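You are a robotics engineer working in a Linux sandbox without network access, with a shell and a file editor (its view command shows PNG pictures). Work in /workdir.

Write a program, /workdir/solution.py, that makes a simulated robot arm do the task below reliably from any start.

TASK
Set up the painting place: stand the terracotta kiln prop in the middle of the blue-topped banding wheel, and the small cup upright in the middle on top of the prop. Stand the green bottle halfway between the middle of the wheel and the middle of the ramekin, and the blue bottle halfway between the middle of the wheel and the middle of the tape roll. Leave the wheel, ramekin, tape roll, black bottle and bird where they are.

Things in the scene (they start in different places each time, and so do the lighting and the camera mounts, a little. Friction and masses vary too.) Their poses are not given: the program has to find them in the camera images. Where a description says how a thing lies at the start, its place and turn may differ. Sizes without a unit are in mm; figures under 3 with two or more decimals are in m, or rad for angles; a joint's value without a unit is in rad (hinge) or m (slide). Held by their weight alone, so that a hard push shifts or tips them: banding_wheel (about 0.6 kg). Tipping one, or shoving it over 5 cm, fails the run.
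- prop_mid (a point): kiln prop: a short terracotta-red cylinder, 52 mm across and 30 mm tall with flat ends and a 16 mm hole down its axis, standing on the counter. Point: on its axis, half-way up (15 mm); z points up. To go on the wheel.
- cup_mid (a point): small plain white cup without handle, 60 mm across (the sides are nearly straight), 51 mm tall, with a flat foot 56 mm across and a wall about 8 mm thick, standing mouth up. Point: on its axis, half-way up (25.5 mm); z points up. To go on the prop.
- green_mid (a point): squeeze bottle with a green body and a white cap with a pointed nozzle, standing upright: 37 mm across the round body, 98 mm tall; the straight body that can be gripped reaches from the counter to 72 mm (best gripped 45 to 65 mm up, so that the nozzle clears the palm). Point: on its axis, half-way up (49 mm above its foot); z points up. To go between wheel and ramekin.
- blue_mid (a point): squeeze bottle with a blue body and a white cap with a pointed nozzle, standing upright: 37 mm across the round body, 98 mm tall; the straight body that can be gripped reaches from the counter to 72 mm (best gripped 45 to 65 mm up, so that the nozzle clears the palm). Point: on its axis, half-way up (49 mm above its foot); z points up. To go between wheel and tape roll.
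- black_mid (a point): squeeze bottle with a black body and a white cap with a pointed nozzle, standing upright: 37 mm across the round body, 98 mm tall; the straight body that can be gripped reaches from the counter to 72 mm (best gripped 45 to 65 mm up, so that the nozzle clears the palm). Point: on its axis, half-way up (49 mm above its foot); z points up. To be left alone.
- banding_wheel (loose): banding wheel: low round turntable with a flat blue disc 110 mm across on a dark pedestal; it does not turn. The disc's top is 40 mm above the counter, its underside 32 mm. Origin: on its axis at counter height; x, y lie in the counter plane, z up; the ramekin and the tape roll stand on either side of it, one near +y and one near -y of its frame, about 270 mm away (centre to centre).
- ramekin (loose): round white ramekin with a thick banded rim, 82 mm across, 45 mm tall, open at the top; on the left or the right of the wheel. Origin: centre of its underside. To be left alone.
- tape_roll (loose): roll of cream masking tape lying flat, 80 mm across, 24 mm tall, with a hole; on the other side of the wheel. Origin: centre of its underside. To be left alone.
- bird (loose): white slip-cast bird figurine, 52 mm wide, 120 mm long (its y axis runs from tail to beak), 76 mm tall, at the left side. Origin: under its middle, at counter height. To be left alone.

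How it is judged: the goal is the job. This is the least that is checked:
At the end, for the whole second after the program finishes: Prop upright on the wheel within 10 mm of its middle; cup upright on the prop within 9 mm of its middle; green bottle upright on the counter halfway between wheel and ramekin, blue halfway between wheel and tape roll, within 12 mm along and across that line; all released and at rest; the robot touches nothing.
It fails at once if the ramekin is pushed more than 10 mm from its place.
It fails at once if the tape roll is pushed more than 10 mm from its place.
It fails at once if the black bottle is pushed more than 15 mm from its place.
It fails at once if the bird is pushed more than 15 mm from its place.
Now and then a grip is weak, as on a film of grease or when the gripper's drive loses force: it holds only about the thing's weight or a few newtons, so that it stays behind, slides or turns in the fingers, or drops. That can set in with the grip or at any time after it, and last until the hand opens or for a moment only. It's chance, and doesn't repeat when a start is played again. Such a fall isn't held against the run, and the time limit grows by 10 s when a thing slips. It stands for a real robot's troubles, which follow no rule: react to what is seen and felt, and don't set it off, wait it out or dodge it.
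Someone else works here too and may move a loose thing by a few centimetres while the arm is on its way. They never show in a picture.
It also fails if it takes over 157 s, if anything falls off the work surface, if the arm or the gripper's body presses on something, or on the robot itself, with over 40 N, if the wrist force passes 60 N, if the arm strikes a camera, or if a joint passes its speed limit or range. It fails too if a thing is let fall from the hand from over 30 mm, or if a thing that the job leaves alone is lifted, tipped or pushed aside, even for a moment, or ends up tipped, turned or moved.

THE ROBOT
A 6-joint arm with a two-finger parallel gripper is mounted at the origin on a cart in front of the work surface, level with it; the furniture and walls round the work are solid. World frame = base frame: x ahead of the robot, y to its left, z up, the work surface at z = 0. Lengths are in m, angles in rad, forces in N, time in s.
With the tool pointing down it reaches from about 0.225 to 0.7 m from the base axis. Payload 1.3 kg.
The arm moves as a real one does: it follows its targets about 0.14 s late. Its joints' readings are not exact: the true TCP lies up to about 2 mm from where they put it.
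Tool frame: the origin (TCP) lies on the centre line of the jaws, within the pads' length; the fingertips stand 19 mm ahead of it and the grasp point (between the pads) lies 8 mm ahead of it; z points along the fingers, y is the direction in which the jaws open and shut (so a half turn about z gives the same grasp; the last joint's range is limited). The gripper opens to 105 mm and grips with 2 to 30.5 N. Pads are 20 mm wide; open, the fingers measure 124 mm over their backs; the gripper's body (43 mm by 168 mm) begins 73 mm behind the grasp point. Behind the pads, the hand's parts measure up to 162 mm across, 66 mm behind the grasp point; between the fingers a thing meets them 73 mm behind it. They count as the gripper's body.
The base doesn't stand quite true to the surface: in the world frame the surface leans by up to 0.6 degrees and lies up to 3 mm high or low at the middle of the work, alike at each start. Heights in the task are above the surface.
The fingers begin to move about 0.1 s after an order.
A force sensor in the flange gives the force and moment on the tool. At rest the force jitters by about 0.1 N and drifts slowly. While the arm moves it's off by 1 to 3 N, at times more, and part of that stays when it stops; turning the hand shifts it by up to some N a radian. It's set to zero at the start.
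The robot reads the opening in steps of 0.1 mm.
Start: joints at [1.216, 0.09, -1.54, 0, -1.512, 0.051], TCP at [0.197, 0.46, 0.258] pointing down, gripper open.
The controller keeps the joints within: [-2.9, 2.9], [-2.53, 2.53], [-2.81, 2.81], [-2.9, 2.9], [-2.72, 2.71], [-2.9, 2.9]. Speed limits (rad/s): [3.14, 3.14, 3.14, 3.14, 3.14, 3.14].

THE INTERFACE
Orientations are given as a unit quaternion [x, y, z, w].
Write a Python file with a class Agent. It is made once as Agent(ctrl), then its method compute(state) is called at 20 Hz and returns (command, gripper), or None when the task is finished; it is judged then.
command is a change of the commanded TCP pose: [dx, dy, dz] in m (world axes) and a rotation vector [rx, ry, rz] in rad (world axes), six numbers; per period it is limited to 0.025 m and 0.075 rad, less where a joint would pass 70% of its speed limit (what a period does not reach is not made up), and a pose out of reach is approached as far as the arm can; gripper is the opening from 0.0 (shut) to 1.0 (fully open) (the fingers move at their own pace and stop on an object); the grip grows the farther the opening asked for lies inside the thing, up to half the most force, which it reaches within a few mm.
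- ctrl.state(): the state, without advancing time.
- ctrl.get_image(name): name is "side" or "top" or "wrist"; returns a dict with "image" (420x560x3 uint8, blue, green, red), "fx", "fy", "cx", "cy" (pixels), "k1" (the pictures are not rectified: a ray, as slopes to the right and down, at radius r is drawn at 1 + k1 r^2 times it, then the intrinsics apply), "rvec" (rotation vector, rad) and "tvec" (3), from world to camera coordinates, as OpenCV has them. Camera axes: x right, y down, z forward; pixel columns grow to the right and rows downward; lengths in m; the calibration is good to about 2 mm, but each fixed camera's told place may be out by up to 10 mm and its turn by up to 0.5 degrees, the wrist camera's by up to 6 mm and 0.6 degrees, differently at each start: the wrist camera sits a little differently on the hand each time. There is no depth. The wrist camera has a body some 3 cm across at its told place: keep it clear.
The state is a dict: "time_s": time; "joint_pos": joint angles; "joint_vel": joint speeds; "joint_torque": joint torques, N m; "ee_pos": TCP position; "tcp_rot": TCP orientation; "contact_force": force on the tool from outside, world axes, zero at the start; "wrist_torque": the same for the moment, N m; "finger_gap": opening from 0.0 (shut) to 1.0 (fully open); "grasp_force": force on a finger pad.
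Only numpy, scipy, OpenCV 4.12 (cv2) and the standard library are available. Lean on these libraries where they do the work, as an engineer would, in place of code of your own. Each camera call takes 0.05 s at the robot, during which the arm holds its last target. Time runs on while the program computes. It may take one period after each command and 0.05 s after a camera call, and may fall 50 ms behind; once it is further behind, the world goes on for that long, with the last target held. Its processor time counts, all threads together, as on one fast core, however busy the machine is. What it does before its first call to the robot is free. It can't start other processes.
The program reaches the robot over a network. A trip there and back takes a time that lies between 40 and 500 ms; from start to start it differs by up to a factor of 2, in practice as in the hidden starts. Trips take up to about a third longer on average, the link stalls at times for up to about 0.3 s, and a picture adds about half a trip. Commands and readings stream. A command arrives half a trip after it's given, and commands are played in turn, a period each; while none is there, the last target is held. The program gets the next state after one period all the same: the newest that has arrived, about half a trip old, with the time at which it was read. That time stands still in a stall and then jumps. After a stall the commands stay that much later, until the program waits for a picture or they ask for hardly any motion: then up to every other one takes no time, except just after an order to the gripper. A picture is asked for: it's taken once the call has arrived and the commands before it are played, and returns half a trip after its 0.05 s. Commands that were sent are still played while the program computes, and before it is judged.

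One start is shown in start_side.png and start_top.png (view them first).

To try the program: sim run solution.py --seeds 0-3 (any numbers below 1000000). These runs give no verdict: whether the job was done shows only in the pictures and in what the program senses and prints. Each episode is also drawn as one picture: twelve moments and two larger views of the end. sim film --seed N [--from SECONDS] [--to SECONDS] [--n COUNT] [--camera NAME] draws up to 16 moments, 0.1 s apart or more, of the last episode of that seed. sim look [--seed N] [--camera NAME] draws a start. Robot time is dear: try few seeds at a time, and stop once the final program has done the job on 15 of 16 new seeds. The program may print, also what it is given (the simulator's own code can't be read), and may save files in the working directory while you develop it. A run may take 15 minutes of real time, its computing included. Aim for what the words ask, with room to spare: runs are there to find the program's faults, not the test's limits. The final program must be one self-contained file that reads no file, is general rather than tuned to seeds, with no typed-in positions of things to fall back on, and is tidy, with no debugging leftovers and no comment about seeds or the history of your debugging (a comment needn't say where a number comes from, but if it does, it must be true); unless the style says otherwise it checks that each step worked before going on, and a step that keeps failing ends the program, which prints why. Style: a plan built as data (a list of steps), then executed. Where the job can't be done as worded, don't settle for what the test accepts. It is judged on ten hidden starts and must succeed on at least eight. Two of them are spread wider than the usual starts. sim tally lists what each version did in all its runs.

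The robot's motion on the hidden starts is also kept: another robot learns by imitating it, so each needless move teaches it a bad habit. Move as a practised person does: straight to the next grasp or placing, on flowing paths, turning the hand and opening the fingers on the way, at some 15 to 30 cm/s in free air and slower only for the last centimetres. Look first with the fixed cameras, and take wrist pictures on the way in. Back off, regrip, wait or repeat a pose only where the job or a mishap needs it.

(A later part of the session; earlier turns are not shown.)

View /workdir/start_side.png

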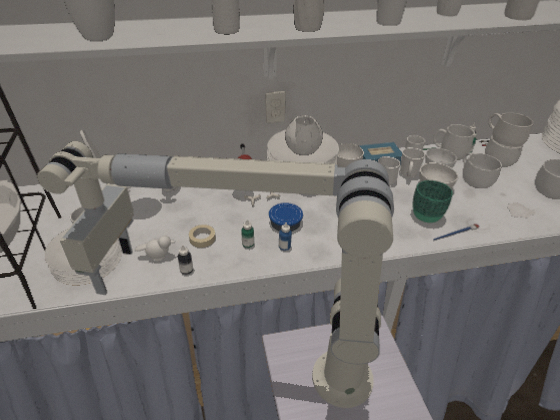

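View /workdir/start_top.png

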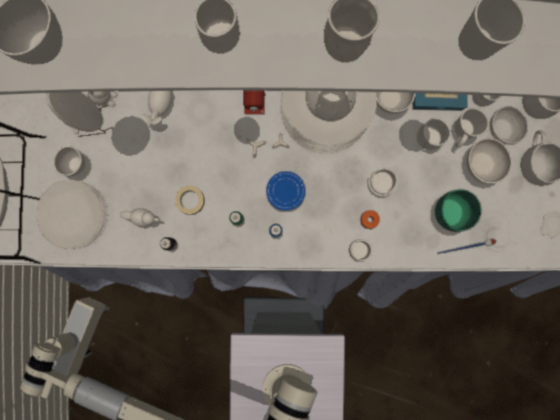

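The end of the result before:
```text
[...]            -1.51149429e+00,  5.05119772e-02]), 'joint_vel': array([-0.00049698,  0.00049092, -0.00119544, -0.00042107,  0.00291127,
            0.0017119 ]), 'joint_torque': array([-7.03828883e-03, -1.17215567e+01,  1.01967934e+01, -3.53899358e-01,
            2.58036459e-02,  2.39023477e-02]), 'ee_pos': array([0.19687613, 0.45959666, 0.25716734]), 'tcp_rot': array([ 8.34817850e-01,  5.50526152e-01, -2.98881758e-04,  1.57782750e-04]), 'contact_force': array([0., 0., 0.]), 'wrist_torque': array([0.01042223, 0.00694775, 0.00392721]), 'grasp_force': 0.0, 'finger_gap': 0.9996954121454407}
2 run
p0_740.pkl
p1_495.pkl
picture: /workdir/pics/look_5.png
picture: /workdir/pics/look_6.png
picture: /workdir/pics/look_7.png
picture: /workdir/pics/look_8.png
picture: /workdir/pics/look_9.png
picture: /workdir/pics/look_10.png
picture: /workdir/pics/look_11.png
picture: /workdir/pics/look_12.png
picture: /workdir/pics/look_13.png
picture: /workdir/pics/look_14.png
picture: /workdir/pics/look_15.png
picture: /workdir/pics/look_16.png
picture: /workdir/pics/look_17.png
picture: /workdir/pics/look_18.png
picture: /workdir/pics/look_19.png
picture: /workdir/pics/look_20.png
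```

```bash
cd /workdir; cat > dev/m.py <<'E'
import cv2,numpy as np,pickle,glob
from scipy.spatial.transform import Rotation as R
ims=[cv2.imread(f'pics/look_{i}.png') for i in range(5,21)]
print(ims[0].shape)
ims=[cv2.resize(i[80:300,70:500],None,fx=1.8,fy=1.8,interpolation=cv2.INTER_CUBIC) for i in ims]
for k in range(2):
    cv2.imwrite(f'pics/m{k}.png',np.vstack([np.hstack(ims[8*k+2*r:8*k+2*r+2]) for r in range(4)]))
for f in sorted(glob.glob('data/p*')):
    d=pickle.load(open(f,'rb'))
    for n in ('top','side','wrist'):
        r=R.from_rotvec(d[n]['rvec']).as_matrix(); c=-r.T@d[n]['tvec']; print(n,c,r[2])
    T=R.from_quat(d['st']['tcp_rot']).as_matrix(); print(T, T.T@(c-d['st']['ee_pos']), T.T@r.T)
    cv2.imwrite('pics/big.png',cv2.resize(d['top']['image'][90:290,100:460],None,fx=4,fy=4,interpolation=cv2.INTER_CUBIC))
E
python3 dev/m.py
```

View /workdir/pics/m0.png

View /workdir/pics/m1.png

View /workdir/pics/big.png

```text
(420, 560, 3)
top [0.42597371 0.05866442 1.44272121] [ 0.02996439 -0.00416235 -0.9995423 ]
side [-0.48771734  0.26565553  0.93254495] [ 0.72549646 -0.18192648 -0.66374517]
wrist [0.23481867 0.53097616 0.38311063] [-0.11941975 -0.28082003 -0.95230197]
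[[ 3.93841734e-01  9.19178211e-01 -3.25296593e-04]
 [ 9.19178022e-01 -3.93841863e-01 -5.92524160e-04]
 [-6.72750714e-04 -6.56447368e-05 -9.99999772e-01]] [ 0.0804691   0.00675546 -0.12599789] [[ 2.82118502e-04 -9.52507365e-01 -3.04515420e-01]
 [ 9.99999601e-01  1.06396250e-05  8.93170103e-04]
 [-8.47511171e-04 -3.04515550e-01  9.52506988e-01]]
top [0.43117335 0.06785131 1.45035394] [ 0.05288615 -0.00190304 -0.99859873]
side [-0.50550021  0.26106045  0.90893217] [ 0.74505832 -0.16947914 -0.64510846]
wrist [0.2348173  0.53097658 0.38310441] [-0.11941969 -0.28081967 -0.95230208]
[[ 3.93806306e-01  9.19193388e-01 -3.30856028e-04]
 [ 9.19193235e-01 -3.93806434e-01 -5.37890194e-04]
 [-6.24718342e-04 -9.22960724e-05 -9.99999801e-01]] [ 0.08046775  0.0067484  -0.1259618 ] [[ 2.43828631e-04 -9.52492850e-01 -3.04560850e-01]
 [ 9.99999588e-01 -3.39286001e-05  9.06699860e-04]
 [-8.73958457e-04 -3.04560946e-01  9.52492450e-01]]
```

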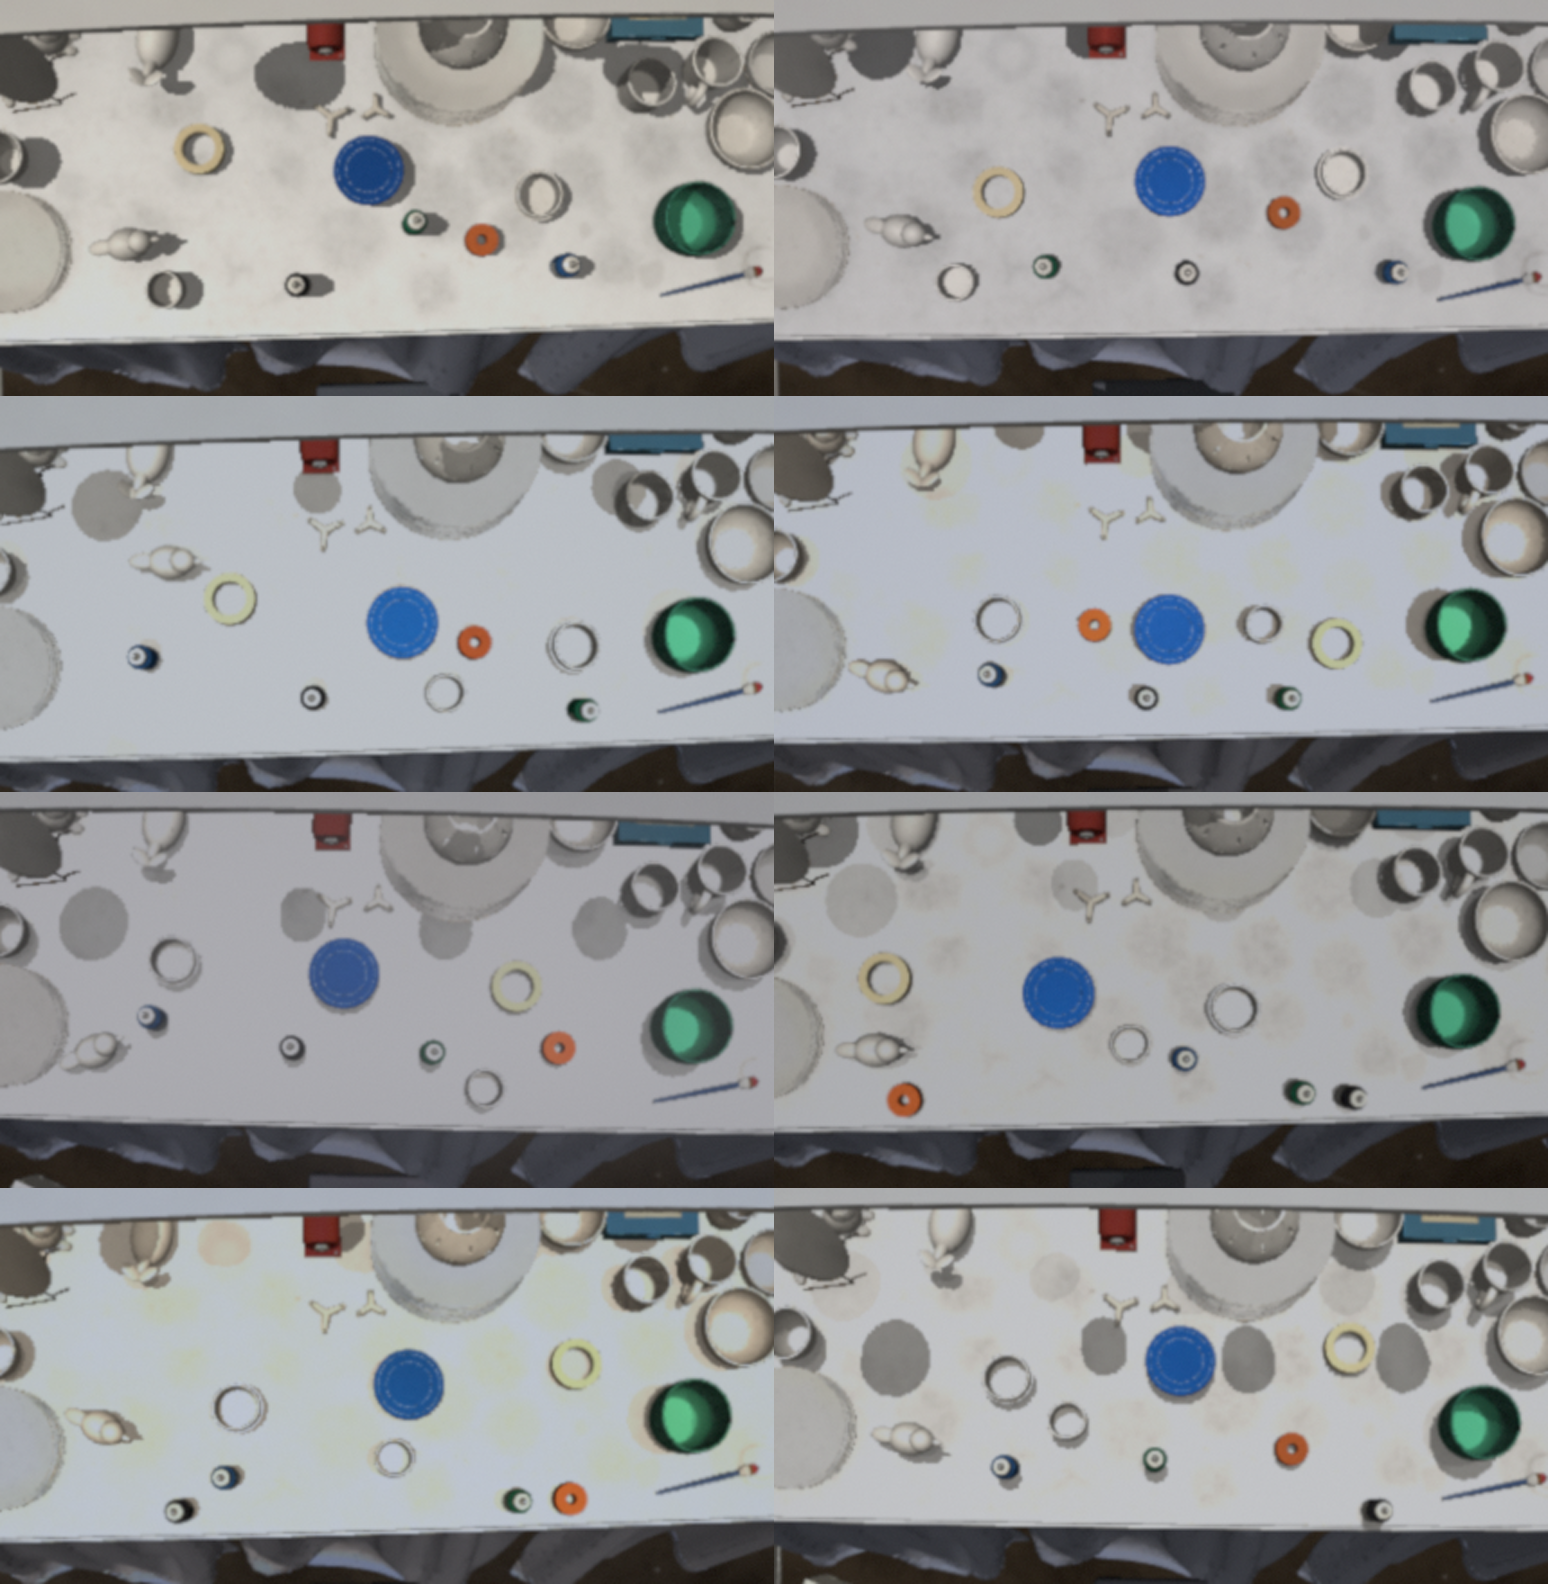

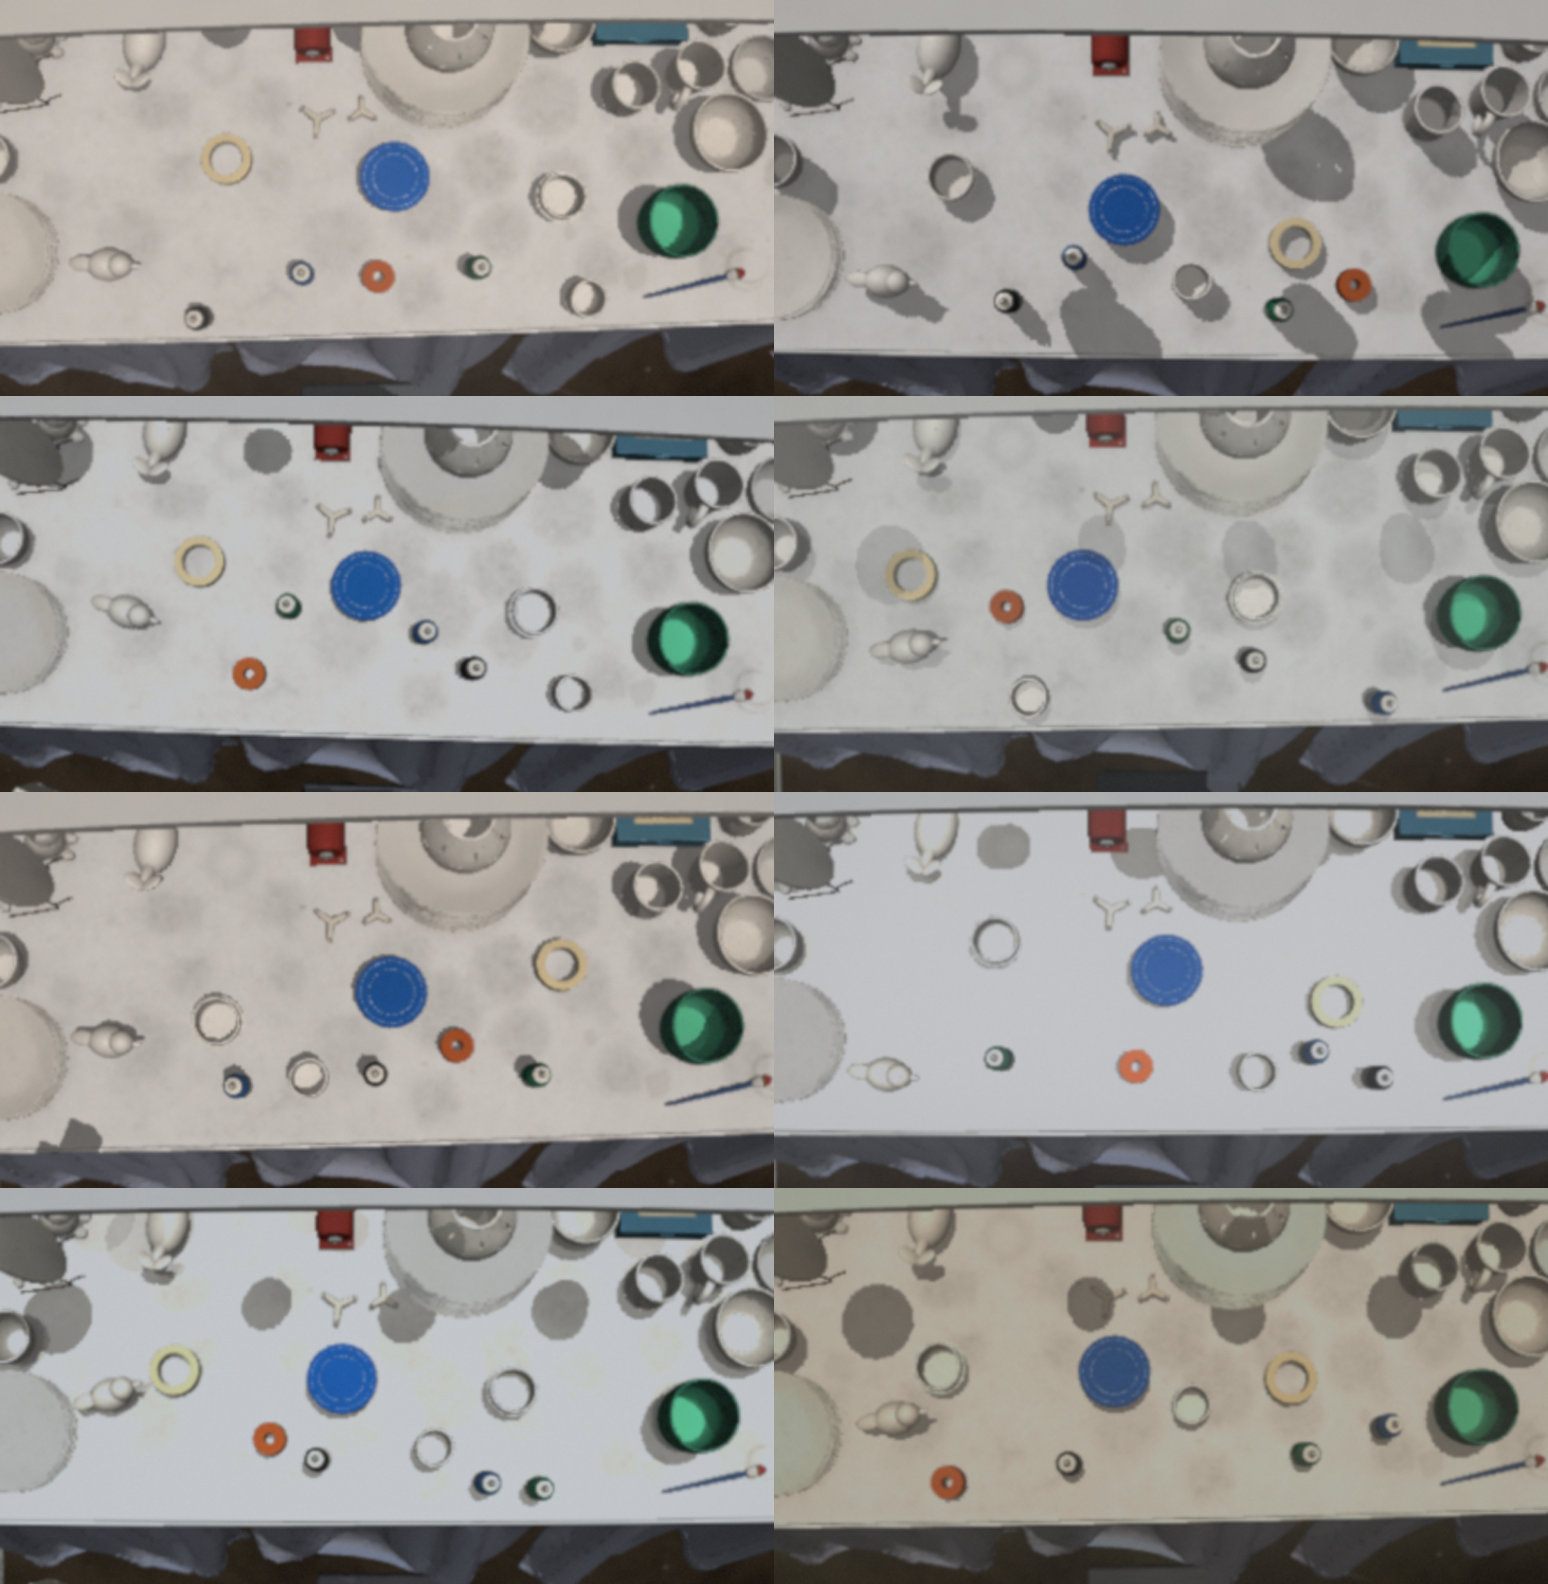

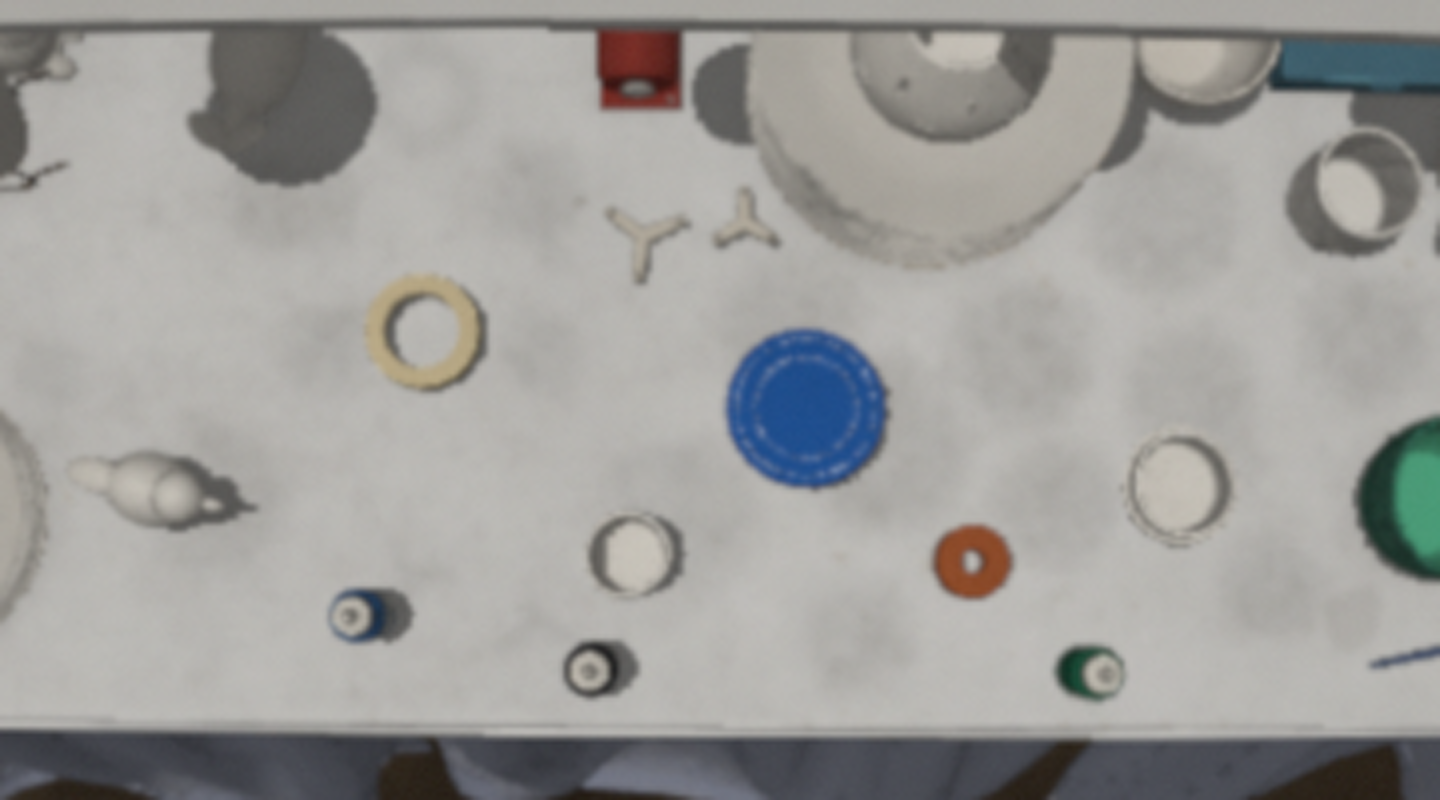

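```bash
cd /workdir; cat > dev/probe2.py <<'E'
import pickle, numpy as np, time, os
from scipy.spatial.transform import Rotation as R
def down(yaw): return R.from_euler('z',yaw)*R.from_euler('x',np.pi)
class Agent:
    def __init__(s, ctrl):
        s.c=ctrl; s.g=None; s.log=[]; s.pics=[]; s.grip=1.0
    def compute(s, st):
        s.st=st
        if s.g is None:
            s.p=st['ee_pos'].copy(); s.r=R.from_quat(st['tcp_rot']); s.g=s.run()
        o=next(s.g,None)
        s.log.append((st,s.p.copy(),s.r.as_quat(),s.grip))
        if o is None:
            k=int(s.pics[0][1]['image'].sum())%1000; print(k)
            pickle.dump((s.log,s.pics),open('/workdir/data/s%d.pkl'%k,'wb'))
        return o
    def pic(s,n):
        s.pics.append((n,s.c.get_image(n),s.c.state(),len(s.log)))
    def move(s,p,yaw,v=.25):
        p=np.array(p);p0=s.p.copy(); r0=s.r; rv=(down(yaw)*r0.inv()).as_rotvec()
        n=int(max(np.linalg.norm(p-p0)/v*1.5,np.linalg.norm(rv)/1.1*1.5,.4)*20)
        for i in range(1,n+1):
            u=i/n;u=u*u*(3-2*u); q=p0+(p-p0)*u; r=R.from_rotvec(rv*u)*r0
            c=np.r_[q-s.p,(r*s.r.inv()).as_rotvec()]; s.p=q;s.r=r
            yield c,s.grip
    def wait(s,t):
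        for i in range(int(t*20)): yield np.zeros(6),s.grip
    def run(s):
        for n in ('top','side','wrist'): s.pic(n)
        for (x,y,z,yaw) in [(.42,.33,.2,.6),(.42,.33,.14,-.6),(.45,.15,.15,0),(.45,.15,.15,1.3),(.45,0,.15,.6),(.45,0,.22,-.3),(.45,-.15,.15,-1.4),(.45,-.15,.15,0),(.42,-.3,.15,.5),(.42,-.3,.2,-.8)]:
            yield from s.move((x,y,z),yaw)
            s.pic('wrist')
            yield from s.wait(.5)
            s.pic('wrist')
        s.pic('top');s.pic('side')
        for g in (.7,.5,.3,0):
            s.grip=g; yield from s.wait(1); s.pic('wrist')
        s.grip=1; yield from s.wait(1.5)
E
sim run dev/probe2.py --seeds 4-5
```

```text
seed 4: ran (34.38 s)
  peaks (forces smoothed over 0.04 s; joint_speed as a share of its limit): {'wrist_N': 0.58, 'joint_speed': 0.42}
  printed:
    861
seed 5: ran (35.03 s)
  peaks (forces smoothed over 0.04 s; joint_speed as a share of its limit): {'wrist_N': 0.58, 'joint_speed': 0.41}
  printed:
    147
seed 4 drawn, picture: /workdir/pics/film_4_4.png
seed 5 drawn, picture: /workdir/pics/film_4_5.png
2 run
```

```bash
cd /workdir; cat > dev/m2.py <<'E'
import cv2,numpy as np,pickle,glob
from scipy.spatial.transform import Rotation as R
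np.set_printoptions(precision=4,suppress=True,linewidth=150)
for k in (861,147):
    log,pics=pickle.load(open(f'data/s{k}.pkl','rb'))
    w=[p for p in pics if p[0]=='wrist']
    sel=[w[i][1]['image'] for i in (0,2,4,6,8,10,14,16,18,21,23,24)]
    cv2.imwrite(f'pics/w{k}.png',np.vstack([np.hstack(sel[3*r:3*r+3]) for r in range(4)]))
    for n,d,st,i in w:
        r=R.from_rotvec(d['rvec']).as_matrix(); c=-r.T@d['tvec']
        T=R.from_quat(st['tcp_rot']).as_matrix(); print(i,round(st['time_s'],2),round(log[i-1][0]['time_s'],2), T.T@(c-st['ee_pos']),R.from_matrix(T.T@r.T).as_rotvec(), st['ee_pos']-log[i-1][1], st['contact_force'],round(st['finger_gap'],3))
    print([ (round(l[0]['time_s'],2),round(l[0]['finger_gap'],3)) for l in log[-55:]])
E
python3 dev/m2.py
```

View /workdir/pics/w861.png

View /workdir/pics/w147.png

View /workdir/pics/film_4_4.png

```text
0 0.75 32.92 [ 0.0804  0.0067 -0.1259] [-0.2437 -0.2422  1.5569] [-0.2231  0.7596  0.0572] [ 0.1618  0.1193 -0.0229] 1.0
31 2.59 2.26 [ 0.0778  0.0014 -0.128 ] [-0.2436 -0.2397  1.546 ] [-0.0011  0.0001  0.0009] [-0.9312  2.9346  0.0916] 1.0
41 3.38 3.04 [ 0.0804  0.0067 -0.1259] [-0.2436 -0.2422  1.5569] [ 0.0001 -0.      0.0003] [-0.7439  3.2114  0.3502] 1.0
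73 5.43 4.92 [ 0.0806  0.0046 -0.1274] [-0.245  -0.2392  1.5336] [0.0011 0.0007 0.0021] [2.0401 8.2353 0.1923] 1.0
83 6.22 5.88 [ 0.0805  0.0067 -0.126 ] [-0.2436 -0.2422  1.557 ] [ 0.0001 -0.0001  0.0004] [2.6501 7.675  0.2765] 1.0
104 7.56 7.22 [ 0.079   0.0009 -0.1253] [-0.2413 -0.2462  1.5832] [-0.0003  0.0013 -0.003 ] [0.272  5.8352 0.0809] 1.0
114 8.33 8.01 [ 0.0805  0.0067 -0.1259] [-0.2437 -0.2422  1.5569] [ 0.0001 -0.0001  0.0003] [ 0.5487  6.4581 -0.312 ] 1.0
149 10.37 10.03 [ 0.0803  0.0085 -0.1259] [-0.2418 -0.2454  1.5783] [-0.     -0.0001  0.0003] [ 0.4788 -0.2364 -0.1331] 1.0
159 11.15 10.82 [ 0.0805  0.0068 -0.1259] [-0.2436 -0.2422  1.557 ] [-0.0001 -0.      0.0003] [ 0.2301 -0.3213 -0.0207] 1.0
178 12.38 12.05 [ 0.085  -0.0024 -0.126 ] [-0.2469 -0.2371  1.5212] [-0.0001  0.0012  0.0005] [-0.4472  2.4461  0.9848] 1.0
188 13.17 12.83 [ 0.0805  0.0067 -0.126 ] [-0.2436 -0.2422  1.5568] [0.     0.0001 0.0003] [-0.8403  3.3301  0.0316] 1.0
212 14.64 14.32 [ 0.0806  0.0044 -0.1234] [-0.2463 -0.2378  1.5279] [-0.0014 -0.0002 -0.0027] [ 1.0939  6.9009 -0.1394] 1.0
222 15.43 15.1 [ 0.0804  0.0068 -0.1259] [-0.2438 -0.2423  1.5569] [ 0.     -0.0002  0.0003] [ 1.075   6.1792 -0.1968] 1.0
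251 17.18 16.83 [ 0.0769  0.0043 -0.1284] [-0.245  -0.2385  1.5305] [-0.0001  0.0007  0.0027] [5.6617 7.3558 0.1862] 1.0
261 17.96 17.62 [ 0.0804  0.0067 -0.1259] [-0.2437 -0.2422  1.557 ] [ 0.     -0.      0.0004] [6.6787 7.7366 0.1618] 1.0
299 20.14 19.81 [ 0.0803  0.0084 -0.1259] [-0.2419 -0.2454  1.577 ] [ 0.0001 -0.0002  0.0003] [0.4818 6.1109 0.2635] 1.0
309 20.93 20.59 [ 0.0804  0.0068 -0.1259] [-0.2437 -0.2423  1.557 ] [ 0.0002 -0.      0.0003] [0.3764 5.5131 0.1571] 1.0
327 22.11 21.77 [ 0.086   0.0023 -0.1262] [-0.2413 -0.2458  1.5848] [0.0002 0.0012 0.0004] [-0.6391  3.2368 -0.0782] 1.0
337 22.9 22.56 [ 0.0804  0.0068 -0.126 ] [-0.2437 -0.2422  1.557 ] [0.0002 0.0002 0.0003] [-0.5586  3.8324  0.1019] 1.0
372 24.93 24.6 [ 0.0808  0.0049 -0.1242] [-0.2469 -0.2397  1.5351] [-0.0001  0.0001 -0.0031] [ 3.0066  7.368  -0.4708] 1.0
382 25.72 25.38 [ 0.0805  0.0068 -0.1259] [-0.2436 -0.2423  1.557 ] [-0.0001 -0.0002  0.0003] [ 3.2128  7.6315 -0.3581] 1.0
402 27.56 27.23 [ 0.0805  0.0067 -0.1259] [-0.2436 -0.2422  1.557 ] [-0.0001 -0.0002  0.0003] [ 3.1648  7.7994 -0.257 ] 0.7
422 28.84 28.51 [ 0.0805  0.0067 -0.1259] [-0.2437 -0.2422  1.557 ] [-0.0001 -0.0002  0.0003] [ 3.2318  7.555  -0.2323] 0.5
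442 30.12 29.79 [ 0.0805  0.0068 -0.1259] [-0.2436 -0.2422  1.557 ] [-0.0001 -0.0002  0.0003] [ 3.2929  7.6512 -0.6399] 0.299
462 31.42 31.07 [ 0.0805  0.0068 -0.1259] [-0.2436 -0.2422  1.557 ] [-0.0001 -0.0002  0.0003] [ 3.3812  7.5679 -0.3938] 0.005
[(29.64, 0.299), (29.69, 0.299), (29.74, 0.299), (29.79, 0.299), (29.84, 0.299), (30.18, 0.299), (30.23, 0.299), (30.27, 0.299), (30.32, 0.299), (30.38, 0.299), (30.43, 0.253), (30.48, 0.166), (30.52, 0.07), (30.57, 0.024), (30.62, 0.008), (30.68, 0.005), (30.73, 0.005), (30.77, 0.005), (30.82, 0.005), (30.88, 0.005), (30.93, 0.005), (30.98, 0.005), (31.02, 0.005), (31.07, 0.005), (31.12, 0.005), (31.47, 0.005), (31.52, 0.005), (31.57, 0.005), (31.62, 0.005), (31.67, 0.005), (31.72, 0.052), (31.77, 0.138), (31.82, 0.24), (31.87, 0.346), (31.92, 0.453), (31.97, 0.561), (32.02, 0.669), (32.07, 0.779), (32.12, 0.887), (32.17, 0.961), (32.22, 0.986), (32.27, 0.995), (32.32, 0.999), (32.37, 1.0), (32.42, 1.0), (32.47, 1.0), (32.52, 1.0), (32.57, 1.0), (32.62, 1.0), (32.67, 1.0), (32.72, 1.0), (32.77, 1.0), (32.82, 1.0), (32.87, 1.0), (32.92, 1.0)]
0 0.82 33.55 [ 0.0804  0.0067 -0.1259] [-0.2436 -0.2422  1.5569] [-0.2231  0.7596  0.0572] [ 0.0111 -0.0568  0.3318] 1.0
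31 2.69 2.33 [ 0.0776  0.0011 -0.1281] [-0.2436 -0.2395  1.5455] [-0.0009  0.      0.0008] [ 2.202  -0.4302 -0.2106] 1.0
41 3.5 3.14 [ 0.0804  0.0067 -0.1259] [-0.2436 -0.2422  1.557 ] [ 0.     -0.      0.0003] [ 2.3108 -0.4724 -0.0902] 1.0
73 5.45 5.05 [ 0.0807  0.0044 -0.1278] [-0.2445 -0.2391  1.5322] [0.0014 0.001  0.0025] [ 5.6968 -3.4703 -0.4884] 1.0
83 6.27 5.89 [ 0.0804  0.0067 -0.1259] [-0.2436 -0.2422  1.5569] [ 0.0001 -0.0001  0.0004] [ 5.7959 -3.5065  0.1097] 1.0
104 7.63 7.27 [ 0.079   0.0008 -0.1253] [-0.2413 -0.2463  1.584 ] [-0.0003  0.0012 -0.0031] [ 4.3416 -1.3769 -0.151 ] 1.0
114 8.45 8.08 [ 0.0804  0.0067 -0.1259] [-0.2436 -0.2422  1.5569] [ 0.0001 -0.0001  0.0003] [ 4.2405 -1.1022 -0.0206] 1.0
149 10.51 10.14 [ 0.0802  0.0086 -0.1259] [-0.242  -0.2457  1.5789] [-0.0001 -0.      0.0003] [-0.398  -0.0364 -0.1595] 1.0
159 11.32 10.96 [ 0.0805  0.0068 -0.126 ] [-0.2437 -0.2421  1.5569] [-0.0001 -0.0001  0.0002] [-0.1072 -0.0729 -0.1508] 1.0
178 12.57 12.22 [ 0.0851 -0.0026 -0.126 ] [-0.247  -0.2368  1.5203] [-0.0002  0.0011  0.0005] [ 1.6617 -0.1944  0.1381] 1.0
188 13.39 13.03 [ 0.0805  0.0067 -0.1259] [-0.2437 -0.2422  1.5568] [0.     0.0001 0.0003] [ 2.1373 -0.5472  0.3226] 1.0
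212 14.91 14.54 [ 0.0805  0.0042 -0.123 ] [-0.2467 -0.2375  1.5254] [-0.0013 -0.0002 -0.0023] [ 4.8659 -1.9905 -0.0003] 1.0
222 15.72 15.36 [ 0.0804  0.0068 -0.1259] [-0.2437 -0.2422  1.557 ] [ 0.     -0.0001  0.0003] [ 4.5559 -2.0212  0.0696] 1.0
251 17.48 17.12 [ 0.0769  0.0043 -0.1284] [-0.2451 -0.2384  1.5305] [-0.0002  0.0008  0.0025] [ 4.4288 -6.1401 -0.2705] 1.0
261 18.28 17.93 [ 0.0804  0.0067 -0.1259] [-0.2436 -0.2422  1.5569] [ 0.     -0.      0.0003] [ 4.613  -6.2174 -0.4809] 1.0
299 20.5 20.13 [ 0.0803  0.0085 -0.1259] [-0.2417 -0.2455  1.5781] [ 0.0001 -0.0002  0.0003] [ 4.532  -1.2672  0.1467] 1.0
309 21.31 20.95 [ 0.0804  0.0068 -0.1259] [-0.2437 -0.2423  1.557 ] [ 0.0001 -0.      0.0003] [ 4.1714 -1.6608  0.3225] 1.0
327 22.52 22.16 [ 0.0861  0.0022 -0.1262] [-0.2413 -0.2459  1.5857] [0.0003 0.001  0.0004] [ 2.4842 -0.7996 -0.4342] 1.0
337 23.33 22.97 [ 0.0805  0.0068 -0.126 ] [-0.2436 -0.2421  1.557 ] [0.0001 0.0001 0.0003] [2.5666 0.3439 0.1775] 1.0
372 25.39 25.03 [ 0.0808  0.0049 -0.1241] [-0.2471 -0.2397  1.5345] [-0.0001  0.0001 -0.003 ] [ 4.8899 -3.7288 -0.3308] 1.0
382 26.21 25.84 [ 0.0804  0.0067 -0.1259] [-0.2436 -0.2423  1.557 ] [-0.0001 -0.0002  0.0003] [ 5.09   -3.8889  0.2331] 1.0
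402 28.12 27.76 [ 0.0804  0.0068 -0.1259] [-0.2436 -0.2422  1.557 ] [-0.0001 -0.0002  0.0003] [ 4.9068 -3.942  -0.1439] 0.7
422 29.43 29.07 [ 0.0805  0.0068 -0.126 ] [-0.2436 -0.2422  1.557 ] [-0.0001 -0.0002  0.0003] [ 5.2391 -4.0652 -0.0614] 0.5
442 30.74 30.38 [ 0.0804  0.0068 -0.1259] [-0.2437 -0.2422  1.557 ] [-0.0001 -0.0002  0.0003] [ 5.3062 -4.1171 -0.0129] 0.299
462 32.05 31.69 [ 0.0805  0.0068 -0.1259] [-0.2436 -0.2422  1.557 ] [-0.0001 -0.0002  0.0003] [ 5.3823 -4.1313 -0.0272] 0.005
[(30.23, 0.299), (30.28, 0.299), (30.33, 0.299), (30.38, 0.299), (30.43, 0.299), (30.79, 0.299), (30.84, 0.299), (30.88, 0.299), (30.94, 0.299), (30.98, 0.299), (31.04, 0.275), (31.09, 0.197), (31.14, 0.099), (31.19, 0.035), (31.24, 0.013), (31.29, 0.005), (31.34, 0.005), (31.39, 0.005), (31.44, 0.005), (31.49, 0.005), (31.53, 0.005), (31.59, 0.005), (31.64, 0.005), (31.69, 0.005), (31.74, 0.005), (32.1, 0.005), (32.15, 0.005), (32.2, 0.005), (32.25, 0.005), (32.3, 0.005), (32.35, 0.029), (32.4, 0.107), (32.45, 0.205), (32.5, 0.31), (32.55, 0.417), (32.6, 0.525), (32.65, 0.633), (32.7, 0.742), (32.75, 0.85), (32.8, 0.943), (32.85, 0.98), (32.9, 0.993), (32.95, 0.997), (33.0, 1.0), (33.05, 1.0), (33.1, 1.0), (33.15, 1.0), (33.2, 1.0), (33.25, 1.0), (33.3, 1.0), (33.35, 1.0), (33.4, 1.0), (33.45, 1.0), (33.5, 1.0), (33.55, 1.0)]
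```

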